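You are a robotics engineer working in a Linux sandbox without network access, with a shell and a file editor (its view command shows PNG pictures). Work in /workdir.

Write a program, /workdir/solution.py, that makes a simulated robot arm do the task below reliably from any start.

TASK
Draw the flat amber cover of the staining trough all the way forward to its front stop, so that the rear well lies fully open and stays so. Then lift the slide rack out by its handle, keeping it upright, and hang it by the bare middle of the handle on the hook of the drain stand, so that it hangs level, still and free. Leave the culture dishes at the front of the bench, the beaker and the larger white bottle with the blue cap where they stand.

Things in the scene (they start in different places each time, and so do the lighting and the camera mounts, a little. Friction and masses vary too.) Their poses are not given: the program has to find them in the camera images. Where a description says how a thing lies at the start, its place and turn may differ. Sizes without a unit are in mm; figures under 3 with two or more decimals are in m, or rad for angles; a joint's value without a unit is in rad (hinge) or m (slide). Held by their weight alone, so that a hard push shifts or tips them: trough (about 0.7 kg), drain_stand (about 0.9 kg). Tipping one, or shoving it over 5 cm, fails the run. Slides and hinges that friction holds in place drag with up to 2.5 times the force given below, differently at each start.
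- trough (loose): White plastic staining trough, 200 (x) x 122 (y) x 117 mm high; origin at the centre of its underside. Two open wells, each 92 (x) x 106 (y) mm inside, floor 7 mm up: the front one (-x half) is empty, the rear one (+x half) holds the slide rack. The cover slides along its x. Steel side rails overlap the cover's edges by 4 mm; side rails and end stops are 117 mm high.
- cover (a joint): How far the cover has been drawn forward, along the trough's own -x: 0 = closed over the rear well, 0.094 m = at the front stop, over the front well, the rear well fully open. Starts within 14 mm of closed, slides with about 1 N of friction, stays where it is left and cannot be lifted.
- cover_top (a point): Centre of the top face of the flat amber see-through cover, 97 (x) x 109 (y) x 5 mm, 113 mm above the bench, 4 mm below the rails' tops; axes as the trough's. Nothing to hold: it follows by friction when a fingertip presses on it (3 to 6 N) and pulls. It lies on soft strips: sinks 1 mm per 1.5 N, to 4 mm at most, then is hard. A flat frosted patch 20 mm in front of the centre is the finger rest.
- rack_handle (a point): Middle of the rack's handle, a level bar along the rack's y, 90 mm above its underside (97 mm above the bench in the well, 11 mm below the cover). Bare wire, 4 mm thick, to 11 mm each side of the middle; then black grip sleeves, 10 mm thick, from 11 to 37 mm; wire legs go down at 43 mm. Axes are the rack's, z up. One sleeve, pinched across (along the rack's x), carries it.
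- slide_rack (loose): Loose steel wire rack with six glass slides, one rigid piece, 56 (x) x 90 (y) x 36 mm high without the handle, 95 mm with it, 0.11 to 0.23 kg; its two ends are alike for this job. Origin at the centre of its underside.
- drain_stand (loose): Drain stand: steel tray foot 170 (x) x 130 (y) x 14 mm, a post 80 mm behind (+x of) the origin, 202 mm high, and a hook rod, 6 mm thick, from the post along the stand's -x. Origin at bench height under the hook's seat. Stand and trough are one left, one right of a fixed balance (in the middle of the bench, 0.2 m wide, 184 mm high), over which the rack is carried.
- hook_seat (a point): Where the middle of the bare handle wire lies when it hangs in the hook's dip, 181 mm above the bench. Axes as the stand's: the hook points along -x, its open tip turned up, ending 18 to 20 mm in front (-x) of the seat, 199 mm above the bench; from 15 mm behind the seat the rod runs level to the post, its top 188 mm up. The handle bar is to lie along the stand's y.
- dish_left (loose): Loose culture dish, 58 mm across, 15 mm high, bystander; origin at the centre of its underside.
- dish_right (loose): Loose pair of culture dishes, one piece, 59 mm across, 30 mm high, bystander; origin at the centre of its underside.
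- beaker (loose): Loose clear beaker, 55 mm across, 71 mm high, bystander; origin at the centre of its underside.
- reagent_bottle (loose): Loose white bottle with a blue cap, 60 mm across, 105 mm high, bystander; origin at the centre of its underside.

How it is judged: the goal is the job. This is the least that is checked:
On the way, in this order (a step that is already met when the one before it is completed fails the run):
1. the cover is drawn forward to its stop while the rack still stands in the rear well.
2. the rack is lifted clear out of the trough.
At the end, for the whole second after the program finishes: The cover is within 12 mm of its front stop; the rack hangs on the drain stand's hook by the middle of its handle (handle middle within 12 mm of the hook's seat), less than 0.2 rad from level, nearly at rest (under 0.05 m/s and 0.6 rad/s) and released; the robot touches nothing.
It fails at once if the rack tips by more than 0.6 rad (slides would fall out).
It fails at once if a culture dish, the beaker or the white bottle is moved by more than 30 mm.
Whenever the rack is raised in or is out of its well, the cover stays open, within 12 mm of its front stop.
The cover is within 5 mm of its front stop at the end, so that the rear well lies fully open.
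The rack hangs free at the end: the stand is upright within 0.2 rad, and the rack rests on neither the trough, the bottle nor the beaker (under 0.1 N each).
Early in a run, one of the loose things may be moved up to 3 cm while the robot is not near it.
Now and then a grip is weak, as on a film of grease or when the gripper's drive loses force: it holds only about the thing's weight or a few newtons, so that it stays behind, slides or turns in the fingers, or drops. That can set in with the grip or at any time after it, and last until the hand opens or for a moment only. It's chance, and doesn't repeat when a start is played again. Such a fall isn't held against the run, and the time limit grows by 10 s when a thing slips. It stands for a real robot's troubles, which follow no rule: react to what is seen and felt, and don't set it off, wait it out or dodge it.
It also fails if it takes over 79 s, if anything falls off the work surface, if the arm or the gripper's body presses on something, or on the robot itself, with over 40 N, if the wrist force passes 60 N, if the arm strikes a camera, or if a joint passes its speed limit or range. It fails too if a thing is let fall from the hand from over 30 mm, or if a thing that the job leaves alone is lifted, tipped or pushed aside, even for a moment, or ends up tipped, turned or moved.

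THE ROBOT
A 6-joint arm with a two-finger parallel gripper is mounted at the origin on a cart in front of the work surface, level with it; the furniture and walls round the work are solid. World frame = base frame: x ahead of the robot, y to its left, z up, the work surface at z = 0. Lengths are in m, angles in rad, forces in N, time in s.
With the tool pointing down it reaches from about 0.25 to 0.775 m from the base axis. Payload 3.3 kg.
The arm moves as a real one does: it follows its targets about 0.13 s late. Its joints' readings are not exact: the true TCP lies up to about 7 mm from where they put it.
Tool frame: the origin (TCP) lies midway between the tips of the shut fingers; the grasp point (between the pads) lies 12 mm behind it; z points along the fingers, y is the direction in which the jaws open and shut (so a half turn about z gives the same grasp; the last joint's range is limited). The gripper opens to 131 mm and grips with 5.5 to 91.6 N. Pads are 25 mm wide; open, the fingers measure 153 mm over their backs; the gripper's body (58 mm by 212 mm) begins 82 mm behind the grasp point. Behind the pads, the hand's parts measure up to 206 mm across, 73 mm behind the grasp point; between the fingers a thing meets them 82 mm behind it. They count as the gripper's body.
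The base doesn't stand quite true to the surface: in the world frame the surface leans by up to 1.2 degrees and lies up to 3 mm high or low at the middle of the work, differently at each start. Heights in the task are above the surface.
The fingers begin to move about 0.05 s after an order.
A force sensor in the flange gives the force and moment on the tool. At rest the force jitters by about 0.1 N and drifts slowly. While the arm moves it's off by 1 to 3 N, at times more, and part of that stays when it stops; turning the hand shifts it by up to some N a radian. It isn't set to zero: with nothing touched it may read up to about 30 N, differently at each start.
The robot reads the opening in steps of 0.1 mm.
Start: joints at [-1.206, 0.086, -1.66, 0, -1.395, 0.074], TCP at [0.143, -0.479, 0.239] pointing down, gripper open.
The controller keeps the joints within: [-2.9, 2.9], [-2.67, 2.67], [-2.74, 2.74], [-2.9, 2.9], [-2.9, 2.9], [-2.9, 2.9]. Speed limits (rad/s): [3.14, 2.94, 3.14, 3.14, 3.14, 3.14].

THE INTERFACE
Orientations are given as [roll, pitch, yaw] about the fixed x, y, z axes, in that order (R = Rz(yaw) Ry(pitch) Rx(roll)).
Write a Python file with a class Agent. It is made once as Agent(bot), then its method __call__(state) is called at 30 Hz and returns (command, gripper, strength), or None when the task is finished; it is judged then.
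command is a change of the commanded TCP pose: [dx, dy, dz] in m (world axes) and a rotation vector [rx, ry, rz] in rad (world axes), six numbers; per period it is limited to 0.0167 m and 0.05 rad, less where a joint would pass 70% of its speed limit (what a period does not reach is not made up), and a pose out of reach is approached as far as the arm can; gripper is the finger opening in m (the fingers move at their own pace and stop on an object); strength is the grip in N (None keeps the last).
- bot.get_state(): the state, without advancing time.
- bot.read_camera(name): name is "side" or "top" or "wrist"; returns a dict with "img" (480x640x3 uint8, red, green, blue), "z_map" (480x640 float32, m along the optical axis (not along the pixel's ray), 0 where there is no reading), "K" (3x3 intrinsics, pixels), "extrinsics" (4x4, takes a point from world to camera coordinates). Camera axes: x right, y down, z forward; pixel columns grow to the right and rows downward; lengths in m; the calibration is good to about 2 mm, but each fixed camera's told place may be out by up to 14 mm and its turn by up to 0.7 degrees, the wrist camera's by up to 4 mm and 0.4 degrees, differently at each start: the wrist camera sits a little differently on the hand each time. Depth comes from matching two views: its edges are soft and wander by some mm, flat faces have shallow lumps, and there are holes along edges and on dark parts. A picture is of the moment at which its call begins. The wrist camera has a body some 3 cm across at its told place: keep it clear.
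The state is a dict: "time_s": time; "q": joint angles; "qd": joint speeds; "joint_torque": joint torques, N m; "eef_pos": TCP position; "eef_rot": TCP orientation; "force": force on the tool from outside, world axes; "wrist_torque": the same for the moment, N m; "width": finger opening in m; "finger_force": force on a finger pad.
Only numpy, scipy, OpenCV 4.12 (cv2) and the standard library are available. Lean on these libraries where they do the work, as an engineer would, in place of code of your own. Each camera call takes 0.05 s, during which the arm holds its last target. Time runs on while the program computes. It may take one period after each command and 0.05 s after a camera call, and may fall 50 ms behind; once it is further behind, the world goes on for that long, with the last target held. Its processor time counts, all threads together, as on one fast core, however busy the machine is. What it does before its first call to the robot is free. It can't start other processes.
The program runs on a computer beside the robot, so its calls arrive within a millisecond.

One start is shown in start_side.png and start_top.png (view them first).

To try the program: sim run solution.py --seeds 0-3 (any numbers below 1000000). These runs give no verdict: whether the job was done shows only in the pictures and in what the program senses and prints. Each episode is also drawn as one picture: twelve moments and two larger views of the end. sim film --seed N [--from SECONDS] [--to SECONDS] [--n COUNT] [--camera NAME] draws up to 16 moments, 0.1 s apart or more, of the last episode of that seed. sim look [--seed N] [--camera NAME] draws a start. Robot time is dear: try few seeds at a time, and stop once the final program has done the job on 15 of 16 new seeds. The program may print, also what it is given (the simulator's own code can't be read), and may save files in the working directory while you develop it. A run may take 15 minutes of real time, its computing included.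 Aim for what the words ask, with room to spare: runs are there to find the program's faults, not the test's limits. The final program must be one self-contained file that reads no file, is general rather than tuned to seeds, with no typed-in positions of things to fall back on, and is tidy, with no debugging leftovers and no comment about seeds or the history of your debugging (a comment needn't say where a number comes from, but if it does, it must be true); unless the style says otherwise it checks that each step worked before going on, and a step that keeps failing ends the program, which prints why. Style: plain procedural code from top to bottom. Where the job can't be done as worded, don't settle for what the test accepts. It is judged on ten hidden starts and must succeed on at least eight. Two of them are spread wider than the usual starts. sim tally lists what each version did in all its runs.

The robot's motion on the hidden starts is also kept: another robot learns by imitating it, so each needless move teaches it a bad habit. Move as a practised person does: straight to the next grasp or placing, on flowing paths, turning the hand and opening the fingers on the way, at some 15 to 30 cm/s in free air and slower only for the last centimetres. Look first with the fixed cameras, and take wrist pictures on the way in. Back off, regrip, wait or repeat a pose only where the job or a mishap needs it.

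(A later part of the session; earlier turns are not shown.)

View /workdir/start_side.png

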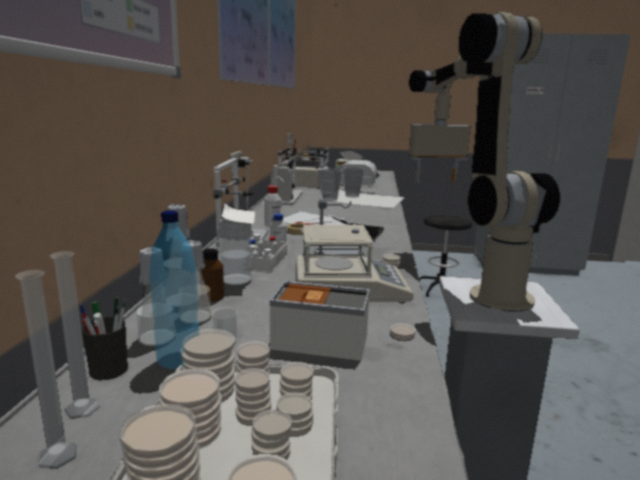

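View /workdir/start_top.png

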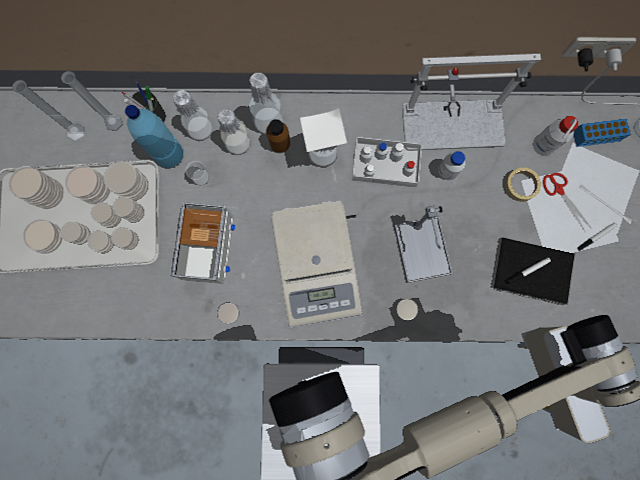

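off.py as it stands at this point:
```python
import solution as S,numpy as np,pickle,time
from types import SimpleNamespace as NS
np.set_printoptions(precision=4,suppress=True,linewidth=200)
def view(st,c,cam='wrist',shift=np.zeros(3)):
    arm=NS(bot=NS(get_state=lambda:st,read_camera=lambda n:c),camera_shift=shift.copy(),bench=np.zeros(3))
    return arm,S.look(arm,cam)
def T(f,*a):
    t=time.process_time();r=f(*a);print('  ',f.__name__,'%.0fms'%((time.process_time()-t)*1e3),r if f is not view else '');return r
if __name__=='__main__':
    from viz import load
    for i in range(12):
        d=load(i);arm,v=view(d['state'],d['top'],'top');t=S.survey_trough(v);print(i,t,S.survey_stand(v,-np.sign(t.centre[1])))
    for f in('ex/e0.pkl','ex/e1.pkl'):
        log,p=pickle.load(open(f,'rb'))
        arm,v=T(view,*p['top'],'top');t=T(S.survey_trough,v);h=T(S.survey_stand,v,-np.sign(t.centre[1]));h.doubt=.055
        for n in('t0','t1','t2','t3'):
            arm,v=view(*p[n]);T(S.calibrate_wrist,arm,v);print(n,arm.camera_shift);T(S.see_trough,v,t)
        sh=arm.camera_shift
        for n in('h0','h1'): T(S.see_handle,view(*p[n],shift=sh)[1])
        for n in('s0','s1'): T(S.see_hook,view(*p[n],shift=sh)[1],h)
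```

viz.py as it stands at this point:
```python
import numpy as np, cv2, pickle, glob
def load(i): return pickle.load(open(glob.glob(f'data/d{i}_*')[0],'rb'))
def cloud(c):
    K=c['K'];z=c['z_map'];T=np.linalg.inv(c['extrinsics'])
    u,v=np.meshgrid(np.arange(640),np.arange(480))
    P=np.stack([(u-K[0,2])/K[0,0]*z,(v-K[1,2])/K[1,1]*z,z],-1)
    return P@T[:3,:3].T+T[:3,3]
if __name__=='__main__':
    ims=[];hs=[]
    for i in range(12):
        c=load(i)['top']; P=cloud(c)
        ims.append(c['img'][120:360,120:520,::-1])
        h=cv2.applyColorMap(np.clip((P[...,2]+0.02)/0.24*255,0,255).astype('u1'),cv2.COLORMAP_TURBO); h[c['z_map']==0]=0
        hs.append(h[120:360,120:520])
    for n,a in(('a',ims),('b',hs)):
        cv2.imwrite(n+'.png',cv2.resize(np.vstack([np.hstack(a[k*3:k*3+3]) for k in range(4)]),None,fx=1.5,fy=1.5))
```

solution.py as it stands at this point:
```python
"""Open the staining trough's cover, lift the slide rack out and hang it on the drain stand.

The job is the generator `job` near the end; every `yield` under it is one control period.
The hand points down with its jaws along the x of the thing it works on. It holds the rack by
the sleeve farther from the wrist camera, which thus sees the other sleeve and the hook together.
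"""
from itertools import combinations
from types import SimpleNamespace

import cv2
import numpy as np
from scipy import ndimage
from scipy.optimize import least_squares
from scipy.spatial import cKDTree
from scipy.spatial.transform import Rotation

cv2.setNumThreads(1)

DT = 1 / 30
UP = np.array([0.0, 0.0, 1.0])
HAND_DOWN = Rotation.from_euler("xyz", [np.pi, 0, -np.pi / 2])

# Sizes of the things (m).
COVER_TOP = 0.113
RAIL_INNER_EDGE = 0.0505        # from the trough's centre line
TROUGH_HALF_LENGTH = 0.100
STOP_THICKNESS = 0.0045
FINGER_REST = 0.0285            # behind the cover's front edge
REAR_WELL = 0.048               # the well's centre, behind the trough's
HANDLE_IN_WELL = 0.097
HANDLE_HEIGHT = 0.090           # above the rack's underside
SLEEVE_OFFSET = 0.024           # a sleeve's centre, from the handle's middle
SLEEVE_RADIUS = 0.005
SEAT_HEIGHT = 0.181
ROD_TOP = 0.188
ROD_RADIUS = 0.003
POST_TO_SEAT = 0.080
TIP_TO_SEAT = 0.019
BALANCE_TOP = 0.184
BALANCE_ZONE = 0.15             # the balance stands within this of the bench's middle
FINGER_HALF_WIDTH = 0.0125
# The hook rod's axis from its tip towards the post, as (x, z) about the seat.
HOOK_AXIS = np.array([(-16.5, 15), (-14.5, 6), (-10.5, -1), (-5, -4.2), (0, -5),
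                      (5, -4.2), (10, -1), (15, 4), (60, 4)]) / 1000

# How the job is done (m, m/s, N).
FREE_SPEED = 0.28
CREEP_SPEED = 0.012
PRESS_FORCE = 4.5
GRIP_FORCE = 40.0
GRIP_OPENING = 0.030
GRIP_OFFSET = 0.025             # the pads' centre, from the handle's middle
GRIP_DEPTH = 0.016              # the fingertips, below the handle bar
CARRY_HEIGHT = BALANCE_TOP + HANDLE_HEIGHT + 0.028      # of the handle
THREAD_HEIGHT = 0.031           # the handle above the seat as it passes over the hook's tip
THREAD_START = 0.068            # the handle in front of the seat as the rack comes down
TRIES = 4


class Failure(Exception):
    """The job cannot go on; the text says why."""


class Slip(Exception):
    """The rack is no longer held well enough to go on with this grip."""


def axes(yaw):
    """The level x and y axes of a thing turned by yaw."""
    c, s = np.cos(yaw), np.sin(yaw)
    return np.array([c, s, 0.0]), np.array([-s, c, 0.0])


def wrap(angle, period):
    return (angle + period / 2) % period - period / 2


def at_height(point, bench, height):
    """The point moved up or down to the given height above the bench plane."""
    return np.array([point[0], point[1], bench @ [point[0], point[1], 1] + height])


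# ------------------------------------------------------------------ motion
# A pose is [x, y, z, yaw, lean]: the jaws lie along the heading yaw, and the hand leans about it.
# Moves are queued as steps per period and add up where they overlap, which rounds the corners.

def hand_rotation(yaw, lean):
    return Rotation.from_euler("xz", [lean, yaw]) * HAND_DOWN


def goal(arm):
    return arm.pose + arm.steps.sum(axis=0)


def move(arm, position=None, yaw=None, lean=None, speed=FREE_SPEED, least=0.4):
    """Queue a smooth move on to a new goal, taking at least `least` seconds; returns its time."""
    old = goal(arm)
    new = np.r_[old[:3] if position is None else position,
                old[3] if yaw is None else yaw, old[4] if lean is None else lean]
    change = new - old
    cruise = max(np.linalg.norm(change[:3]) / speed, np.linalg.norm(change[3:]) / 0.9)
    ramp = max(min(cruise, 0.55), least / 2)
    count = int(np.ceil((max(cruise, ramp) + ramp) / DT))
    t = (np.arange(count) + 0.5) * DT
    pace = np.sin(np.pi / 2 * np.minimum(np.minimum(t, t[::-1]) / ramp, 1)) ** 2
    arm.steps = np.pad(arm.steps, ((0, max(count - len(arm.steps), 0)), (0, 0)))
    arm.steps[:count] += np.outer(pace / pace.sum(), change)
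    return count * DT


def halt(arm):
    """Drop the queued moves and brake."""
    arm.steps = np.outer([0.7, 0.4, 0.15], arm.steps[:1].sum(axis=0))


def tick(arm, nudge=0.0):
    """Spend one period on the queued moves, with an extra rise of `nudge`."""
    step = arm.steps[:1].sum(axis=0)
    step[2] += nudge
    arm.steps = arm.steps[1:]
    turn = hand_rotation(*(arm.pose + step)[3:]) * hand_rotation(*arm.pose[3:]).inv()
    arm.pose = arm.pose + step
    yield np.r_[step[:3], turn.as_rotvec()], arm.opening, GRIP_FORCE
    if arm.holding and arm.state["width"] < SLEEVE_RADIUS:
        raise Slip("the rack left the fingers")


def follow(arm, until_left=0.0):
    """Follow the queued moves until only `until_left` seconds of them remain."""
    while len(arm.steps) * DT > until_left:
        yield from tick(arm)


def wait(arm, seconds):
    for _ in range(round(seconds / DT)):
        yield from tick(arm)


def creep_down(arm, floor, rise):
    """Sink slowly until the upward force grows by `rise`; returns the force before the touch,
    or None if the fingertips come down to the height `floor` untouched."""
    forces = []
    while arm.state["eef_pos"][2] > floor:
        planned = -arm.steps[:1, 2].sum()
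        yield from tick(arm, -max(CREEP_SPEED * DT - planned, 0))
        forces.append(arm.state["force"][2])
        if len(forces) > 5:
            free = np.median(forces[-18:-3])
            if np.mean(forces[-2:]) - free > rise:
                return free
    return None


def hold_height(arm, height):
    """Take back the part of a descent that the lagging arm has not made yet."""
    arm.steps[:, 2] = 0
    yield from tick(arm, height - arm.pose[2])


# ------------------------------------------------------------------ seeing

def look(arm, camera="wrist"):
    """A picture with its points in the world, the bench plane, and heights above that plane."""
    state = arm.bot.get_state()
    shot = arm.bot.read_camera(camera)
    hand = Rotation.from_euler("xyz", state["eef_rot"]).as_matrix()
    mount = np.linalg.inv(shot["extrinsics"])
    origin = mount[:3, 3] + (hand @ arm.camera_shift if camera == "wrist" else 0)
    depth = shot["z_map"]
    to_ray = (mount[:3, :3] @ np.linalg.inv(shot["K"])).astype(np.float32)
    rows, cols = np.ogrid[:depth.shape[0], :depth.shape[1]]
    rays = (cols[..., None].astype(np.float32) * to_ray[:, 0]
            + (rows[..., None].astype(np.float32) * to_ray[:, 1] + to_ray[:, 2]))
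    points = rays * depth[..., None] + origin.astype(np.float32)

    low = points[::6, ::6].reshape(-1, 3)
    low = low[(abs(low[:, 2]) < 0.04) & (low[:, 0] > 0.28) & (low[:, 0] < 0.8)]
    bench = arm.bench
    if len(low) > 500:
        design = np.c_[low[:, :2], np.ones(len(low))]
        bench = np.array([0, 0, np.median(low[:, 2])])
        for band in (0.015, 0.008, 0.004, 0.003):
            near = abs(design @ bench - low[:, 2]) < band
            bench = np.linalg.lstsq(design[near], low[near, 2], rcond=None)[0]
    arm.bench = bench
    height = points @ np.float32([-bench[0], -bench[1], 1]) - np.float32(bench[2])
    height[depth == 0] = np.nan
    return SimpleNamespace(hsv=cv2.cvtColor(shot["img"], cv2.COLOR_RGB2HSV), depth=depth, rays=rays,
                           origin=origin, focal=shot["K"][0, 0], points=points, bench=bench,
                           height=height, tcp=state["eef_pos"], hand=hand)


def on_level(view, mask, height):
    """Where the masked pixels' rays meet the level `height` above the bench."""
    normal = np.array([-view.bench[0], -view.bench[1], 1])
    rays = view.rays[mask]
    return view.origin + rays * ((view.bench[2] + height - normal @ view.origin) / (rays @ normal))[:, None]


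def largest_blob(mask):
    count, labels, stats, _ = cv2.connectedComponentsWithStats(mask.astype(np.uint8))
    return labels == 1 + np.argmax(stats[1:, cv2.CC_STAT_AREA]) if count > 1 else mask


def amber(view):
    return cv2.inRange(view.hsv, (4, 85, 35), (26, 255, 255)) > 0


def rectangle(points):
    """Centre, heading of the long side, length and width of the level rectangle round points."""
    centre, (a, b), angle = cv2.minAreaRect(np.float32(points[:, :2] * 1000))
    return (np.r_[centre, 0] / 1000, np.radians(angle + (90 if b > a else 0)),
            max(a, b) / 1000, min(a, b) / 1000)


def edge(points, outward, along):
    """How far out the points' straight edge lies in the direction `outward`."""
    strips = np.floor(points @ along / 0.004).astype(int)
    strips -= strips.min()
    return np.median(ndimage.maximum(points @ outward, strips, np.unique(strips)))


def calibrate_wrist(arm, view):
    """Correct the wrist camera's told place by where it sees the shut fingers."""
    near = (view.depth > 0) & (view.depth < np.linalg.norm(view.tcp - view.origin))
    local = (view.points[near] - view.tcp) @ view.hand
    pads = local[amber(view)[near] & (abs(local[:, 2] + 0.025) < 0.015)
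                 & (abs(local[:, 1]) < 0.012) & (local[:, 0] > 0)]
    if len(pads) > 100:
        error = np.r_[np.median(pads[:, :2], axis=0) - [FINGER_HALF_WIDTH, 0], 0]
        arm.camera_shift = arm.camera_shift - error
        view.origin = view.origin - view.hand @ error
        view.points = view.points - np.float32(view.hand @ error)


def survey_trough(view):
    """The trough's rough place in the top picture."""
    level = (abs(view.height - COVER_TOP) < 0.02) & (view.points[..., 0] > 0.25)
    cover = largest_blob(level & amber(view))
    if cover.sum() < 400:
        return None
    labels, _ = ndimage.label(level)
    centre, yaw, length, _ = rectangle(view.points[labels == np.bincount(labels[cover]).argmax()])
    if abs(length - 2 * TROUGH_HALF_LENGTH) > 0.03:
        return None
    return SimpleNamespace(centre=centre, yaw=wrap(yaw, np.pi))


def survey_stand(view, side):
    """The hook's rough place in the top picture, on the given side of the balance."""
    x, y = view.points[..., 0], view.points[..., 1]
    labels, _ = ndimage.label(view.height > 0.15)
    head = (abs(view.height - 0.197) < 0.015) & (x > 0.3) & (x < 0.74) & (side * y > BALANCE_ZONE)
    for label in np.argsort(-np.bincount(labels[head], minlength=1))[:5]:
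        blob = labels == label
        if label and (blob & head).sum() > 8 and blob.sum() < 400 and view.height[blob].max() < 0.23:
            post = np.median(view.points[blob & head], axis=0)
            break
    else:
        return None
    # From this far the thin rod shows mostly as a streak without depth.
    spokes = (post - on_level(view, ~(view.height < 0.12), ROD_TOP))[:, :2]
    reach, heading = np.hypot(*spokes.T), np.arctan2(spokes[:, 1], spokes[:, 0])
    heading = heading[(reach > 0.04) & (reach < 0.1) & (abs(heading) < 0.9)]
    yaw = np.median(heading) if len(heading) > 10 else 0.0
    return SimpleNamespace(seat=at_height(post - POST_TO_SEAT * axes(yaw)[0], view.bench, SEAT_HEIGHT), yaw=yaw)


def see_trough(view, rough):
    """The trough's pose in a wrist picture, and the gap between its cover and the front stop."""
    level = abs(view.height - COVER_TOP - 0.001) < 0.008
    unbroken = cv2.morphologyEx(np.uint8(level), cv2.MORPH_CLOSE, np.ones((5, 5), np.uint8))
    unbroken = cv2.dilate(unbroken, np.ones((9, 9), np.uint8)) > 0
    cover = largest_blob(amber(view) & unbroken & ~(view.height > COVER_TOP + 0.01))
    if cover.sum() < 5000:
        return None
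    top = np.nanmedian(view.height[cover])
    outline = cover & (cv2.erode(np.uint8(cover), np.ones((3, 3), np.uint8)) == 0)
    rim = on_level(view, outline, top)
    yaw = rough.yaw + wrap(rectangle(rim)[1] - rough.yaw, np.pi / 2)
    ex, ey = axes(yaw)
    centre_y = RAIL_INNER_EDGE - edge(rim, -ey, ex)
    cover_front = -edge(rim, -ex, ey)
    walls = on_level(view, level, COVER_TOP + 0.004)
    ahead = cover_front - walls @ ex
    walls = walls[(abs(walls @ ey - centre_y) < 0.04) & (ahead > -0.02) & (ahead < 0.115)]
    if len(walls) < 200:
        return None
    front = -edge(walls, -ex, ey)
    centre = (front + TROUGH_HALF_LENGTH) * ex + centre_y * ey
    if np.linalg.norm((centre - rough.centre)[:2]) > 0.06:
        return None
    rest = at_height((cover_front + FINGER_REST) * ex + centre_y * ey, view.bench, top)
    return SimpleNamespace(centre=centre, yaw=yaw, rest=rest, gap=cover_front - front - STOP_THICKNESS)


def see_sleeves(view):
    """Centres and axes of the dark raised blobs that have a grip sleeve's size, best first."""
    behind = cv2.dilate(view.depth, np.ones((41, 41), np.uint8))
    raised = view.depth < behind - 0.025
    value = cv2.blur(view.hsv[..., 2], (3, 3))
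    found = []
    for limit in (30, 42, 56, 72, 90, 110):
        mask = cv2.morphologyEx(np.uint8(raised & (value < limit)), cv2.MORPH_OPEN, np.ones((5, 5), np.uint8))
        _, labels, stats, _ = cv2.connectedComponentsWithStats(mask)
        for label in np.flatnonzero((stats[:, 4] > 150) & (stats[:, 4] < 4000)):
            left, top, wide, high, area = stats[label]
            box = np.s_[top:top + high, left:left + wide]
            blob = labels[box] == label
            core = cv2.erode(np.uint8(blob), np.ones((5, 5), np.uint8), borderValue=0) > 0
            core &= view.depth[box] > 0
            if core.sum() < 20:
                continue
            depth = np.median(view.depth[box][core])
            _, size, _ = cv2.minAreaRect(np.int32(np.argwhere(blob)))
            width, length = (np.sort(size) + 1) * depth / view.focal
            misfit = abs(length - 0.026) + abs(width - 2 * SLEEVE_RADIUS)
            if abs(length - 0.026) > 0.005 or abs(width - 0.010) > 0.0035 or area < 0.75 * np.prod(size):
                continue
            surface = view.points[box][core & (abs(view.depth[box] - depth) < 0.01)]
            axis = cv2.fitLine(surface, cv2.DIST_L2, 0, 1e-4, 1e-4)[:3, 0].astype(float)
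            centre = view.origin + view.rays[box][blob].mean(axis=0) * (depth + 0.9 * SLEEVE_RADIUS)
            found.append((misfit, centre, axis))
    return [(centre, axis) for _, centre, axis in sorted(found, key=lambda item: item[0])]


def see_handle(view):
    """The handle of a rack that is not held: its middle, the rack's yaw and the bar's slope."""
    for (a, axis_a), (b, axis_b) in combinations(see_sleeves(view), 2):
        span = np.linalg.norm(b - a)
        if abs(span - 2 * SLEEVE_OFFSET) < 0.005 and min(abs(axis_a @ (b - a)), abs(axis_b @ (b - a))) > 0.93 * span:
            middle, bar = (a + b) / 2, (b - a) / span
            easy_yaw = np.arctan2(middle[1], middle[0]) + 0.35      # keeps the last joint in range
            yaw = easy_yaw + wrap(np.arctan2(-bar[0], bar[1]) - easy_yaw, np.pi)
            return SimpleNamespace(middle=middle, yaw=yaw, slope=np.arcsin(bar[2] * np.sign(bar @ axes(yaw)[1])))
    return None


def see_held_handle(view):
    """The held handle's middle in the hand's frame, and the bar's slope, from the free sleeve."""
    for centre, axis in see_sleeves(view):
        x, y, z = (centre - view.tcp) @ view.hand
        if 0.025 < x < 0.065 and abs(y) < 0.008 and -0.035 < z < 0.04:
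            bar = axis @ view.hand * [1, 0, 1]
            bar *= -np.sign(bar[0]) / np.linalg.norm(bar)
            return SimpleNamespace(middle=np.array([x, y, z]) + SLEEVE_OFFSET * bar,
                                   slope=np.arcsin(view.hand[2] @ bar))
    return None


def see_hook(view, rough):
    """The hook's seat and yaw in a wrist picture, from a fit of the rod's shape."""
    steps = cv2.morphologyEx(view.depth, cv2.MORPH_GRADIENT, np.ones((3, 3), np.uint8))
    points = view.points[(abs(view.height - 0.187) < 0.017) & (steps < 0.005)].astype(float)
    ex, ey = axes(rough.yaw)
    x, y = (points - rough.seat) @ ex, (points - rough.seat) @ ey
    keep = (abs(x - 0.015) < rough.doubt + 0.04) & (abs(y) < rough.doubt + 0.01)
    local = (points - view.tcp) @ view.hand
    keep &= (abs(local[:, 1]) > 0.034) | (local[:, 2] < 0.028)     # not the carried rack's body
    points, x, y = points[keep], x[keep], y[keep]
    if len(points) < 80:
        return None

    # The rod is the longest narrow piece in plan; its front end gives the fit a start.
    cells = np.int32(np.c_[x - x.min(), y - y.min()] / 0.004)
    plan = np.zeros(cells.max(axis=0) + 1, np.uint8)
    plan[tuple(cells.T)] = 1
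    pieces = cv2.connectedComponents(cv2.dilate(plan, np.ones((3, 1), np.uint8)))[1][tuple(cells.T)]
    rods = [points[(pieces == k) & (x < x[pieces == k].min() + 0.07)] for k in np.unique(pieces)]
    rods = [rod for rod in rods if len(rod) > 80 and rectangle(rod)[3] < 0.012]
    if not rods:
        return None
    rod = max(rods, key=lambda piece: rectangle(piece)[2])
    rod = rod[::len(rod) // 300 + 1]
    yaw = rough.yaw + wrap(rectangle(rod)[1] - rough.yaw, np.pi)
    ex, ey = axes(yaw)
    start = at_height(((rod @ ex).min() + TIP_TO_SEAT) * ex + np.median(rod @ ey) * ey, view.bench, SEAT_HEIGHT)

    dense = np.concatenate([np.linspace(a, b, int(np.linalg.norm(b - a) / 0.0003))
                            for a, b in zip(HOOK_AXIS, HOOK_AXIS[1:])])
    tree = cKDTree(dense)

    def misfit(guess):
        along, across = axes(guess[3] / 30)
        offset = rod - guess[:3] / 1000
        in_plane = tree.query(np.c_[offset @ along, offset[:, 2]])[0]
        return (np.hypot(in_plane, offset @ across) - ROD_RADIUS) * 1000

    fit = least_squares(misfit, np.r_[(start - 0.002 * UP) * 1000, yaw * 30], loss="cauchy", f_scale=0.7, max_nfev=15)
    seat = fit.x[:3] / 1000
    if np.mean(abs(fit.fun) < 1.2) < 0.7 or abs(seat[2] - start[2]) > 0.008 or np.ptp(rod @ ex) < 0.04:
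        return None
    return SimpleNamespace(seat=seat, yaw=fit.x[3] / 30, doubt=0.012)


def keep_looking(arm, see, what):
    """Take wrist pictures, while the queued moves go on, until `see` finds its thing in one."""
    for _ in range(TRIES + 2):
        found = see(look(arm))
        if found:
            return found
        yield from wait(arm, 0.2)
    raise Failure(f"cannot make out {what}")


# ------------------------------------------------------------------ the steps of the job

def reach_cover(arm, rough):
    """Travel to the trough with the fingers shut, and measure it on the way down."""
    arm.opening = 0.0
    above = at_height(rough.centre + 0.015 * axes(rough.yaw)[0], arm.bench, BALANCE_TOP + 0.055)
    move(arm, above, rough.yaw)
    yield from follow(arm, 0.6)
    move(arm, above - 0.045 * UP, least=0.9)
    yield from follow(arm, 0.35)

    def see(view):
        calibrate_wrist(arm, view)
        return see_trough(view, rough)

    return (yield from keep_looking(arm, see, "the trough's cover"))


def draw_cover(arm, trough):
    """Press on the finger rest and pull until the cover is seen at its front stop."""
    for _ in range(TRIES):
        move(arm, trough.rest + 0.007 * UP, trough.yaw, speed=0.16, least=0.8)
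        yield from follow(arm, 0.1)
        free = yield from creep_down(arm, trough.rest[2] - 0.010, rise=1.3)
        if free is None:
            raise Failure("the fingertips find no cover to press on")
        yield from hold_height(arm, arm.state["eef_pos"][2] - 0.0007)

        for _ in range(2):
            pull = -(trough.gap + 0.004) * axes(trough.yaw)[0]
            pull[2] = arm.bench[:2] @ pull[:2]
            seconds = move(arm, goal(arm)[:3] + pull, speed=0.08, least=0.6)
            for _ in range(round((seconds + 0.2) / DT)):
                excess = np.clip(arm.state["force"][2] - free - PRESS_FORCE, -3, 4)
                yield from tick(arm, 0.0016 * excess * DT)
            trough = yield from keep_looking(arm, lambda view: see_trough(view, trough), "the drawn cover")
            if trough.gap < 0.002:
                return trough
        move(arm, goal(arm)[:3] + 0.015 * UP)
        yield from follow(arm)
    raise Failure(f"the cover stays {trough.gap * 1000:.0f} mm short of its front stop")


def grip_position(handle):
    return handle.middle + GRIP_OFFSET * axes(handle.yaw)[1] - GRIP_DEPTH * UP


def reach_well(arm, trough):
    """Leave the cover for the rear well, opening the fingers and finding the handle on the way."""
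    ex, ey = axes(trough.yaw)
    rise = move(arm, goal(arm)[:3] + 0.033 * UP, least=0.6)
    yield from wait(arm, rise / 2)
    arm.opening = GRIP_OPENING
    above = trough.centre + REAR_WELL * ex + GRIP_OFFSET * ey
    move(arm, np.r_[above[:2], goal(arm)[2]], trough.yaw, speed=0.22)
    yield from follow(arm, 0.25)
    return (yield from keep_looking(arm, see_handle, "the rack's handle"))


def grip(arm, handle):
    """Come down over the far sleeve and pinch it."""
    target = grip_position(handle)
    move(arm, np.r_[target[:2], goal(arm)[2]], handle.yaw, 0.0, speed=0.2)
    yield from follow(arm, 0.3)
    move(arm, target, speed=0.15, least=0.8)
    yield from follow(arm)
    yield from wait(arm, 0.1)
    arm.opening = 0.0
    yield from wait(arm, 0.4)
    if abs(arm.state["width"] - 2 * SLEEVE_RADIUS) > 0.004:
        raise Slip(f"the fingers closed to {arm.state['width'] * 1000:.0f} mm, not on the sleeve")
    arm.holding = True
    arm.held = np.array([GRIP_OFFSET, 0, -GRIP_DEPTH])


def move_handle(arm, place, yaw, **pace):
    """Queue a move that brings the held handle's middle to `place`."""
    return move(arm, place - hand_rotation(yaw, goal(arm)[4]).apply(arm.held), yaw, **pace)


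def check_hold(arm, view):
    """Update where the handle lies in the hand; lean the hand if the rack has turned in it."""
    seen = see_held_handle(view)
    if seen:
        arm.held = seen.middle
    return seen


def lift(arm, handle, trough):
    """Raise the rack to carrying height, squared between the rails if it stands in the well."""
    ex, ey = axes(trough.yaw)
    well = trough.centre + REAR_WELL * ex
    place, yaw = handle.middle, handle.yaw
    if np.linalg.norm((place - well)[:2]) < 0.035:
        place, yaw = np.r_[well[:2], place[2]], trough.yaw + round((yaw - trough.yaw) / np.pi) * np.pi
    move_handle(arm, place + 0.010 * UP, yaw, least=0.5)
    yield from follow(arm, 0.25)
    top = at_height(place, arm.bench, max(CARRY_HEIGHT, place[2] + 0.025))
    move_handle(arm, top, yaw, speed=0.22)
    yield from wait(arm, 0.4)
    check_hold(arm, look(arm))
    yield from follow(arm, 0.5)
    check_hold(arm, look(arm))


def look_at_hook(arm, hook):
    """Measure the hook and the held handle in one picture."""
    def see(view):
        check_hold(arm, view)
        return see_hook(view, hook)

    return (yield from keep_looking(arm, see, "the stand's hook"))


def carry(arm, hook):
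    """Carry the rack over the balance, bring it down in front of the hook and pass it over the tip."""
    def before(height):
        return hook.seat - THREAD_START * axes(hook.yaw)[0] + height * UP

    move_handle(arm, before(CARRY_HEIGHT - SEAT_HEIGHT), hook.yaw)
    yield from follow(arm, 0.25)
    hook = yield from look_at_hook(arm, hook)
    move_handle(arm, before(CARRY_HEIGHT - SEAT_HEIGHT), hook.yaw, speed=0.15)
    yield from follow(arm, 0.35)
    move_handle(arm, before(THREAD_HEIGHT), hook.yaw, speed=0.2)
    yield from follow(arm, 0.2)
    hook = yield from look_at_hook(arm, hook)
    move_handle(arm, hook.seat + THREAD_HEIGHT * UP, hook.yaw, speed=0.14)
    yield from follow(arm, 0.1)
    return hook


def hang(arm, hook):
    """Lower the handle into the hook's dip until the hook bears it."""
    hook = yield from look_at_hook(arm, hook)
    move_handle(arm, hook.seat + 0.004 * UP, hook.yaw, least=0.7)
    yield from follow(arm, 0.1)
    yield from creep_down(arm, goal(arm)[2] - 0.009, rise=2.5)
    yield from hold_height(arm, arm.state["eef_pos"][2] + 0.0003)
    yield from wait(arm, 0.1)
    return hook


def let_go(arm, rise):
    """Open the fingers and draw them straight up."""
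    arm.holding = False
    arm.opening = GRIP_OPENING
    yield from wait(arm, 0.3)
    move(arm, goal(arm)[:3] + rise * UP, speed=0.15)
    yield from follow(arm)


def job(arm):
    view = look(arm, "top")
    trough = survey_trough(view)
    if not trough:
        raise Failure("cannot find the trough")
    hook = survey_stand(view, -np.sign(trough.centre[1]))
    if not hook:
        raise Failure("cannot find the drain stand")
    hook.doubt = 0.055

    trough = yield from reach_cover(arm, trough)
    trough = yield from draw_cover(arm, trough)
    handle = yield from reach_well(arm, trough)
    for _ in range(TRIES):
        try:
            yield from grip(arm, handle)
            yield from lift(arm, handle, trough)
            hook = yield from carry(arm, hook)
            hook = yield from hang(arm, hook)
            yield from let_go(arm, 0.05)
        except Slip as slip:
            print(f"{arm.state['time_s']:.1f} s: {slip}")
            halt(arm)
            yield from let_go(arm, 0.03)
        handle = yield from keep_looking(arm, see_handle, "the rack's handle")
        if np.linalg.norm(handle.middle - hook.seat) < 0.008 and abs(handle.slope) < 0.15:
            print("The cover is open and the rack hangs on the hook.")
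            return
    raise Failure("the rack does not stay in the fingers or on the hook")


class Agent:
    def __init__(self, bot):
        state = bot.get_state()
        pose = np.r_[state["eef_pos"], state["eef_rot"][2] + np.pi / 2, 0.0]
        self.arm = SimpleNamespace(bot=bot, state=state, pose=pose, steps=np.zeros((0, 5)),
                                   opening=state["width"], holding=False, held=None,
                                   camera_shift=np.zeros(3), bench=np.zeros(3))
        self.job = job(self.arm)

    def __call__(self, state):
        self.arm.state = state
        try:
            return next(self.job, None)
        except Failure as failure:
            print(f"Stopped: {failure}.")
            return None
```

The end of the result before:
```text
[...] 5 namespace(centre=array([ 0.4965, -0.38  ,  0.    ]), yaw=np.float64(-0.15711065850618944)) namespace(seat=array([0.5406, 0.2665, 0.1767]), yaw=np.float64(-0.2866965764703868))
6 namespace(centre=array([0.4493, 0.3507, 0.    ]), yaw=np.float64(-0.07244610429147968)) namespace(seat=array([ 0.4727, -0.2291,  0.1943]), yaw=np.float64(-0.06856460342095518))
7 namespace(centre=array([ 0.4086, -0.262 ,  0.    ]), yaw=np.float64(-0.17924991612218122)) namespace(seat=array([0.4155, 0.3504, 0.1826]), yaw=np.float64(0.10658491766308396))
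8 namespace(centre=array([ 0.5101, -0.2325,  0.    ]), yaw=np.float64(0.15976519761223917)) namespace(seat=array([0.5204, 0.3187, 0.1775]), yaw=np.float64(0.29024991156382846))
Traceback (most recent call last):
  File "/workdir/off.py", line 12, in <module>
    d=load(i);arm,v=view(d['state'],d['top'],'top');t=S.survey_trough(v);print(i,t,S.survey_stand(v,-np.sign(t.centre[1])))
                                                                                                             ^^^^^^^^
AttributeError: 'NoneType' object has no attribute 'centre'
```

```bash
cd /workdir; python3 - <<'E'
from off import *
from viz import load
import cv2
from scipy import ndimage
for i in range(12):
    d=load(i);arm,v=view(d['state'],d['top'],'top')
    lab,n=ndimage.label((abs(v.height-.113)<.02)&(v.points[...,0]>.25))
    print(i)
    for k in range(1,n+1):
        b=lab==k
        if b.sum()>1200: print('   ',b.sum(),(b&S.amber(v)).sum(),np.round(S.rectangle(v.points[b])[2:],3),np.percentile(v.hsv[b&S.amber(v)],[5,50,95],axis=0).T.ravel() if (b&S.amber(v)).any() else '', np.percentile(v.hsv[b][:,1],[10,90]))
E
```

```text
0
    2956 180 [1.213 0.043] [13. 14. 15. 85. 86. 88. 86. 90. 93.] [13.5 84. ]
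    1870 1311 [0.198 0.125] [ 12.   14.   15.  101.  146.  191.  107.5 140.  204. ] [  9. 159.]
1
    3039 1841 [1.163 0.035] [13. 14. 16. 86. 91. 96. 74. 78. 81.] [10. 94.]
    1758 1270 [0.196 0.126] [ 12.    14.    15.   116.   158.   213.    97.45 129.   190.  ] [  8. 177.]
2
    2868 30 [1.2   0.029] [11.45 13.   14.   85.   85.   86.55 78.   82.5  86.55] [16. 81.]
    1732 1291 [0.197 0.12 ] [ 12.  13.  14. 105. 149. 189. 107. 138. 209.] [ 15. 164.]
3
    2849 1174 [1.192 0.031] [12. 14. 15. 85. 87. 92. 68. 72. 75.] [12. 89.]
    1785 1303 [0.202 0.125] [ 12.   13.   16.  108.1 155.  195.  110.  138.  205.9] [  5. 171.]
4
    2900 891 [1.161 0.027] [13. 14. 16. 85. 86. 90. 70. 74. 76.] [16. 87.]
    1834 1351 [0.193 0.122] [ 12.   14.   16.   98.  161.  210.5 112.  143.  189. ] [ 17. 184.]
5
    1794 963 [0.751 0.025] [12. 13. 15. 86. 91. 98. 62. 65. 68.] [13. 95.]
    1804 1293 [0.202 0.125] [ 12.  13.  16. 100. 181. 212. 110. 134. 180.] [ 18. 191.]
6
    2898 281 [1.206 0.029] [11. 13. 15. 85. 86. 92. 60. 63. 66.] [17. 84.]
    1844 1279 [0.195 0.125] [ 11.   13.   14.   89.  137.  163.  101.9 131.  159.1] [ 11. 153.]
7
    2780 1253 [1.147 0.034] [12. 14. 16. 85. 88. 94. 54. 58. 61.] [15. 91.]
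    1961 1401 [0.197 0.127] [ 12.  13.  17. 101. 168. 209.  93. 118. 165.] [  7. 182.]
8
    1224 546 [0.526 0.027] [13.   14.   15.   85.   87.   92.   69.   71.   73.75] [12. 90.]
    1709 1324 [0.203 0.122] [ 13.    13.5   16.    95.   154.   193.85 113.   145.   187.  ] [ 12.8 171. ]
9
    2753 1736 [1.145 0.031] [12. 13. 14. 88. 94. 99. 73. 77. 80.] [11. 97.]
    1902 1346 [0.206 0.124] [ 12.    13.    17.    98.   164.   206.   118.25 149.   190.  ] [ 16. 182.]
10
    2908 512 [1.166 0.035] [ 12.  13.  14.  85.  86.  88.  98. 104. 107.] [13. 85.]
    1733 1264 [0.199 0.123] [ 11.    13.    14.    97.   134.   156.   110.15 144.   201.  ] [ 15. 145.]
11
    1843 304 [0.757 0.034] [12. 13. 14. 85. 86. 89. 75. 79. 82.] [15. 85.]
    1903 1368 [0.2   0.124] [ 12.    13.    15.   115.   153.   210.65  98.   133.   191.  ] [  8. 177.]
```

```bash
cd /workdir; python3 - <<'E'
s=open('solution.py').read()
a=s.index("    level = (abs(view.height - COVER_TOP) < 0.02)"); b=s.index("def survey_stand")
s=s[:a]+'''    labels, _ = ndimage.label((abs(view.height - COVER_TOP) < 0.02) & (view.points[..., 0] > 0.25))
    amber_pixels = np.bincount(labels[amber(view)], minlength=1)
    for label in np.flatnonzero(amber_pixels[1:] > 400) + 1:
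        centre, yaw, length, width = rectangle(view.points[labels == label])
        if abs(length - 2 * TROUGH_HALF_LENGTH) < 0.03 and abs(width - TROUGH_WIDTH) < 0.03:
            return SimpleNamespace(centre=centre, yaw=wrap(yaw, np.pi))
    return None


'''+s[b:]
s=s.replace("STOP_THICKNESS = 0","TROUGH_WIDTH = 0.122\nSTOP_THICKNESS = 0")
open('solution.py','w').write(s)
E
OMP_NUM_THREADS=1 python3 off.py | sed 's/np.float64//g;s/namespace//g;s/array//g' | tail -n +10
```

```text
9 (centre=([0.4913, 0.2901, 0.    ]), yaw=(0.14758674503963176)) (seat=([ 0.517 , -0.3712,  0.188 ]), yaw=(-0.09702022538630645))
10 (centre=([0.4554, 0.271 , 0.    ]), yaw=(-0.19854784717116836)) (seat=([ 0.42  , -0.3424,  0.178 ]), yaw=(0.21062438767650105))
11 (centre=([0.421 , 0.3583, 0.    ]), yaw=(-0.31225790149871724)) (seat=([ 0.4169, -0.2137,  0.1791]), yaw=(-0.19058555314729603))
   view 16ms 
   survey_trough 5ms (centre=([0.4897, 0.2589, 0.    ]), yaw=(-0.3177055306665286))
   survey_stand 15ms (seat=([ 0.4931, -0.2958,  0.1779]), yaw=(0.10217787839414127))
   calibrate_wrist 8ms None
t0 [ 0.0025 -0.0006  0.    ]
   see_trough 11ms (centre=([0.4766, 0.2512, 0.    ]), yaw=(-0.2926465163894285), rest=([0.4927, 0.2464, 0.1156]), gap=(0.08379116299498873))
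   calibrate_wrist 7ms None
t1 [ 0.0024 -0.0006  0.    ]
   see_trough 10ms (centre=([0.477 , 0.2514, 0.    ]), yaw=(-0.2920678114845541), rest=([0.4926, 0.2467, 0.1158]), gap=(0.08331347495454555))
   calibrate_wrist 9ms None
t2 [ 0.0025 -0.0006  0.    ]
   see_trough 13ms (centre=([0.4774, 0.2515, 0.    ]), yaw=(-0.2920257335393308), rest=([0.4927, 0.2469, 0.1159]), gap=(0.08303858259435454))
   calibrate_wrist 11ms None
t3 [ 0.0025 -0.0008  0.    ]
   see_trough 12ms (centre=([0.4687, 0.2577, 0.    ]), yaw=(-0.29199417508041314), rest=([0.4037, 0.2772, 0.1123]), gap=(-0.0007979262405100563))
   see_handle 19ms (middle=([0.5191, 0.2446, 0.0992]), yaw=(-0.24160091857084076), slope=(0.0008235664950553397))
   see_handle 19ms (middle=([0.5192, 0.2439, 0.0997]), yaw=(-0.25003141818243213), slope=(0.021666262808741295))
   see_hook 24ms (seat=([ 0.489 , -0.3137,  0.1775]), yaw=(0.1890370742456993), doubt=0.012)
   see_hook 23ms (seat=([ 0.4872, -0.3158,  0.1829]), yaw=(0.18179328349514368), doubt=0.012)
   view 14ms 
   survey_trough 6ms (centre=([ 0.4983, -0.3035,  0.    ]), yaw=(0.2947468516726328))
   survey_stand 15ms (seat=([0.5081, 0.3512, 0.1777]), yaw=(-0.08659887984386293))
   calibrate_wrist 8ms None
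t0 [0.0018 0.0033 0.    ]
   see_trough 9ms (centre=([ 0.504 , -0.3198,  0.    ]), yaw=(0.26773885288602806), rest=([ 0.5147, -0.3169,  0.1101]), gap=(0.0781071617436101))
   calibrate_wrist 8ms None
t1 [0.0019 0.0033 0.    ]
   see_trough 10ms (centre=([ 0.5043, -0.3206,  0.    ]), yaw=(0.2666254185237795), rest=([ 0.5151, -0.3176,  0.1101]), gap=(0.07813366476229855))
   calibrate_wrist 9ms None
t2 [0.0017 0.0033 0.    ]
   see_trough 12ms (centre=([ 0.5048, -0.3208,  0.    ]), yaw=(0.26652573307522687), rest=([ 0.5153, -0.318 ,  0.1101]), gap=(0.07788690302315565))
   calibrate_wrist 12ms None
t3 [0.0018 0.0033 0.    ]
   see_trough 12ms (centre=([ 0.4925, -0.3256,  0.    ]), yaw=(0.28366647035173553), rest=([ 0.4273, -0.3446,  0.1074]), gap=(-0.0008856816114656231))
   see_handle 18ms (middle=([ 0.5269, -0.3116,  0.0929]), yaw=(0.25714684399804144), slope=(0.021435051058626343))
   see_handle 19ms (middle=([ 0.5272, -0.3119,  0.0931]), yaw=(0.25525094124088865), slope=(0.021005431236953743))
   see_hook 22ms (seat=([0.54  , 0.3224, 0.1793]), yaw=(-0.04872814510090699), doubt=0.012)
   see_hook 22ms (seat=([0.5407, 0.3213, 0.1778]), yaw=(-0.031691206184715194), doubt=0.012)
```

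```bash
cd /workdir; python3 - <<'E'
s=open('solution.py').read()
s=s.replace('''    start = at_height(((rod @ ex).min() + TIP_TO_SEAT) * ex + np.median(rod @ ey) * ey, view.bench, SEAT_HEIGHT)
''','''    behind = rod @ ex - (rod @ ex).min()
    if behind.max() < 0.045:
        return None
    start = ((rod @ ex).min() + TIP_TO_SEAT) * ex + np.median(rod @ ey) * ey
    start[2] = np.percentile(rod[behind > 0.036, 2], 80) - ROD_TOP + SEAT_HEIGHT
''')
s=s.replace("np.r_[(start - 0.002 * UP) * 1000, yaw * 30]","np.r_[start * 1000, yaw * 30]")
s=s.replace(''' < 0.7 or abs(seat[2] - start[2]) > 0.008 or np.ptp(rod @ ex) < 0.04:''',''' < 0.7 or abs(seat[2] - start[2]) > 0.003:''')
open('solution.py','w').write(s)
E
OMP_NUM_THREADS=1 python3 off.py | sed 's/np.float64//g;s/namespace//g;s/array//g' | grep hook
cat > mk.py <<'E'
# builds dev.py = solution.py + recording
s=open('solution.py').read()
s+='''

import pickle, os, time, functools, inspect
np.set_printoptions(precision=4, suppress=True, linewidth=200)
LOG=[]; PICS=[]; EV=[]; PH=['']; A=[None]
def _say(*a):
    EV.append(' '.join(str(x) for x in ('%.2f'%A[0].state['time_s'],)+a).replace('np.float64','').replace('namespace','').replace('array',''))
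def _fmt(r):
    return {k:np.round(v,4) for k,v in vars(r).items()} if isinstance(r,SimpleNamespace) else r
def _w(f):
    def g(*a,**k):
        r=f(*a,**k); _say(f.__name__,'pic',len(PICS)-1,_fmt(r)); return r
    return g
def _p(f):
    def g(*a,**k):
        old=PH[0]; PH[0]=f.__name__; _say('>',f.__name__)
        try: r=yield from f(*a,**k)
        finally: PH[0]=old
        return r
    return g
for _n,_f in list(globals().items()):
    if inspect.isfunction(_f) and (_n.startswith('see_') or _n.startswith('survey_')) and _n!='see_sleeves': globals()[_n]=_w(_f)
    elif inspect.isgeneratorfunction(_f) and _n not in('tick','follow','wait','job','keep_looking','look_at_hook','hold_height'): globals()[_n]=_p(_f)
class _Bot:
    def __init__(s,b): s.b=b
    def get_state(s): s.last=s.b.get_state(); return s.last
    def read_camera(s,n):
        c=s.b.read_camera(n); PICS.append((s.last,c,n,A[0].camera_shift.copy())); return c
_Agent=Agent
class Agent(_Agent):
    def __init__(s,bot):
        super().__init__(_Bot(bot)); A[0]=s.arm; s.raw=bot; s.n=0
        s.name='/workdir/rec/r%d_%d.pkl'%(time.time()%1e6,os.getpid())
    def __call__(s,st):
        try: r=super().__call__(st)
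        except Exception:
            import traceback; print(traceback.format_exc()); r=None
        LOG.append((PH[0],s.arm.pose.copy(),st))
        if r is None:
            pickle.dump((LOG,PICS,EV),open(s.name,'wb')); print(s.name,'shift',s.arm.camera_shift)
        return r
'''
open('dev.py','w').write(s)
E
cat > ev.py <<'E'
import pickle,sys,numpy as np
np.set_printoptions(precision=2,suppress=True,linewidth=200)
log,pics,ev=pickle.load(open(sys.argv[1],'rb'))
if len(sys.argv)==2: print('\n'.join(ev))
else:
    a,b,k=map(float,sys.argv[2:5]); L=[l for l in log if a<=l[2]['time_s']<=b]; f0=L[0][2]['force']
    for ph,p,s in L[::int(k)]: print(ph[:10],'%.2f'%s['time_s'],s['eef_pos']*1e3,(s['eef_pos']-p[:3])*1e3,'F',s['force']-f0,'M',s['wrist_torque'],'w %.1f ff %.1f'%(s['width']*1e3,s['finger_force']))
E
mkdir -p rec; python3 mk.py; sim run dev.py --seeds 0-1; for f in rec/*; do python3 ev.py $f; done
```

```text
   see_hook 25ms (seat=([ 0.489 , -0.3138,  0.1775]), yaw=(0.18924417481084402), doubt=0.012)
   see_hook 28ms (seat=([ 0.4882, -0.313 ,  0.1776]), yaw=(0.15332274522607703), doubt=0.012)
   see_hook 25ms (seat=([0.54  , 0.3223, 0.1793]), yaw=(-0.04847773629087507), doubt=0.012)
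   see_hook 26ms (seat=([0.5407, 0.3214, 0.1778]), yaw=(-0.03165570180010696), doubt=0.012)
seed 0: ran (19.38 s)
  peaks (forces smoothed over 0.04 s; joint_speed as a share of its limit): {'wrist_N': 6.81, 'joint_speed': 0.32}
  printed:
    The cover is open and the rack hangs on the hook.
    /workdir/rec/r223282_1295.pkl shift [ 0.0023 -0.0007  0.    ]
seed 1: ran (22.07 s)
  peaks (forces smoothed over 0.04 s; joint_speed as a share of its limit): {'wrist_N': 9.79, 'joint_speed': 0.23}
  printed:
    The cover is open and the rack hangs on the hook.
    /workdir/rec/r223282_1294.pkl shift [0.0018 0.0032 0.    ]
seed 0 drawn, picture: /workdir/pics/film_16_0.png
seed 1 drawn, picture: /workdir/pics/film_16_1.png
2 run
0.00 survey_trough pic 0 {'centre': ([ 0.4983, -0.3035,  0.    ]), 'yaw': (0.2947)}
0.00 survey_stand pic 0 {'seat': ([0.5081, 0.3512, 0.1777]), 'yaw': (-0.0866)}
0.00 > reach_cover
2.05 see_trough pic 1 {'centre': ([ 0.5042, -0.3202,  0.    ]), 'yaw': (0.2672), 'rest': ([ 0.5151, -0.3172,  0.11  ]), 'gap': (0.0783)}
2.05 > draw_cover
2.90 > creep_down
5.70 see_trough pic 2 {'centre': ([ 0.5031, -0.3204,  0.    ]), 'yaw': (0.2685), 'rest': ([ 0.4646, -0.331 ,  0.1087]), 'gap': (0.027)}
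6.75 see_trough pic 3 {'centre': ([ 0.4895, -0.3241,  0.    ]), 'yaw': (0.2728), 'rest': ([ 0.4345, -0.3395,  0.1087]), 'gap': (0.0099)}
7.90 > creep_down
9.50 see_trough pic 4 {'centre': ([ 0.4862, -0.3227,  0.    ]), 'yaw': (0.251), 'rest': ([ 0.4204, -0.3395,  0.1087]), 'gap': (-0.0009)}
9.50 > reach_well
10.72 see_handle pic 5 {'middle': ([ 0.5253, -0.3109,  0.0935]), 'yaw': (0.2412), 'slope': (0.0215)}
10.72 > grip
12.23 > lift
12.90 see_held_handle pic 6 {'middle': ([ 0.0257,  0.0001, -0.0146]), 'slope': (0.0154)}
13.52 see_held_handle pic 7 {'middle': ([ 0.0256, -0.0001, -0.0143]), 'slope': (-0.0039)}
13.52 > carry
16.30 see_held_handle pic 8 {'middle': ([ 0.0256,  0.0001, -0.0142]), 'slope': (-0.0064)}
16.30 see_hook pic 8 {'seat': ([0.5405, 0.3201, 0.1768]), 'yaw': (-0.0183), 'doubt': (0.012)}
17.35 see_held_handle pic 9 {'middle': ([ 0.0256,  0.    , -0.0142]), 'slope': (-0.0084)}
17.35 see_hook pic 9 {'seat': ([0.5408, 0.3209, 0.1772]), 'yaw': (-0.026), 'doubt': (0.012)}
18.30 > hang
18.30 see_held_handle pic 10 {'middle': ([ 0.0257,  0.0001, -0.0148]), 'slope': (0.0112)}
18.30 see_hook pic 10 {'seat': ([0.5408, 0.321 , 0.1776]), 'yaw': (-0.0271), 'doubt': (0.012)}
18.95 > creep_down
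19.72 > let_go
20.72 see_handle pic 11 {'middle': ([0.5404, 0.3211, 0.1772]), 'yaw': (-0.0366), 'slope': (0.0061)}
0.00 survey_trough pic 0 {'centre': ([0.4897, 0.2589, 0.    ]), 'yaw': (-0.3177)}
0.00 survey_stand pic 0 {'seat': ([ 0.4931, -0.2958,  0.1779]), 'yaw': (0.1022)}
0.00 > reach_cover
3.52 see_trough pic 1 {'centre': ([0.4766, 0.2516, 0.    ]), 'yaw': (-0.2921), 'rest': ([0.4926, 0.2467, 0.1156]), 'gap': (0.0837)}
3.52 > draw_cover
4.43 > creep_down
7.30 see_trough pic 2 {'centre': ([0.4747, 0.2525, 0.    ]), 'yaw': (-0.3004), 'rest': ([0.4101, 0.2725, 0.1137]), 'gap': (-0.0006)}
7.30 > reach_well
8.52 see_handle pic 3 None
8.77 see_handle pic 4 {'middle': ([0.5267, 0.2391, 0.0988]), 'yaw': (-0.2643), 'slope': (0.0013)}
8.77 > grip
10.25 > lift
10.92 see_held_handle pic 5 {'middle': ([ 0.0249, -0.0001, -0.016 ]), 'slope': (0.0153)}
11.53 see_held_handle pic 6 {'middle': ([ 0.0247, -0.    , -0.0157]), 'slope': (0.0)}
11.53 > carry
13.88 see_held_handle pic 7 {'middle': ([ 0.025 , -0.    , -0.0158]), 'slope': (-0.0)}
13.88 see_hook pic 7 {'seat': ([ 0.4868, -0.3104,  0.1779]), 'yaw': (0.1326), 'doubt': (0.012)}
14.73 see_held_handle pic 8 {'middle': ([ 0.0251, -0.0001, -0.0159]), 'slope': (0.0208)}
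14.73 see_hook pic 8 {'seat': ([ 0.4886, -0.3127,  0.1779]), 'yaw': (0.1569), 'doubt': (0.012)}
15.68 > hang
15.68 see_held_handle pic 9 {'middle': ([ 0.025 , -0.0001, -0.0165]), 'slope': (0.0301)}
15.68 see_hook pic 9 {'seat': ([ 0.4879, -0.3125,  0.1782]), 'yaw': (0.1435), 'doubt': (0.012)}
16.33 > creep_down
17.03 > let_go
18.03 see_handle pic 10 {'middle': ([ 0.4878, -0.3123,  0.1776]), 'yaw': (0.1426), 'slope': (0.0474)}
```

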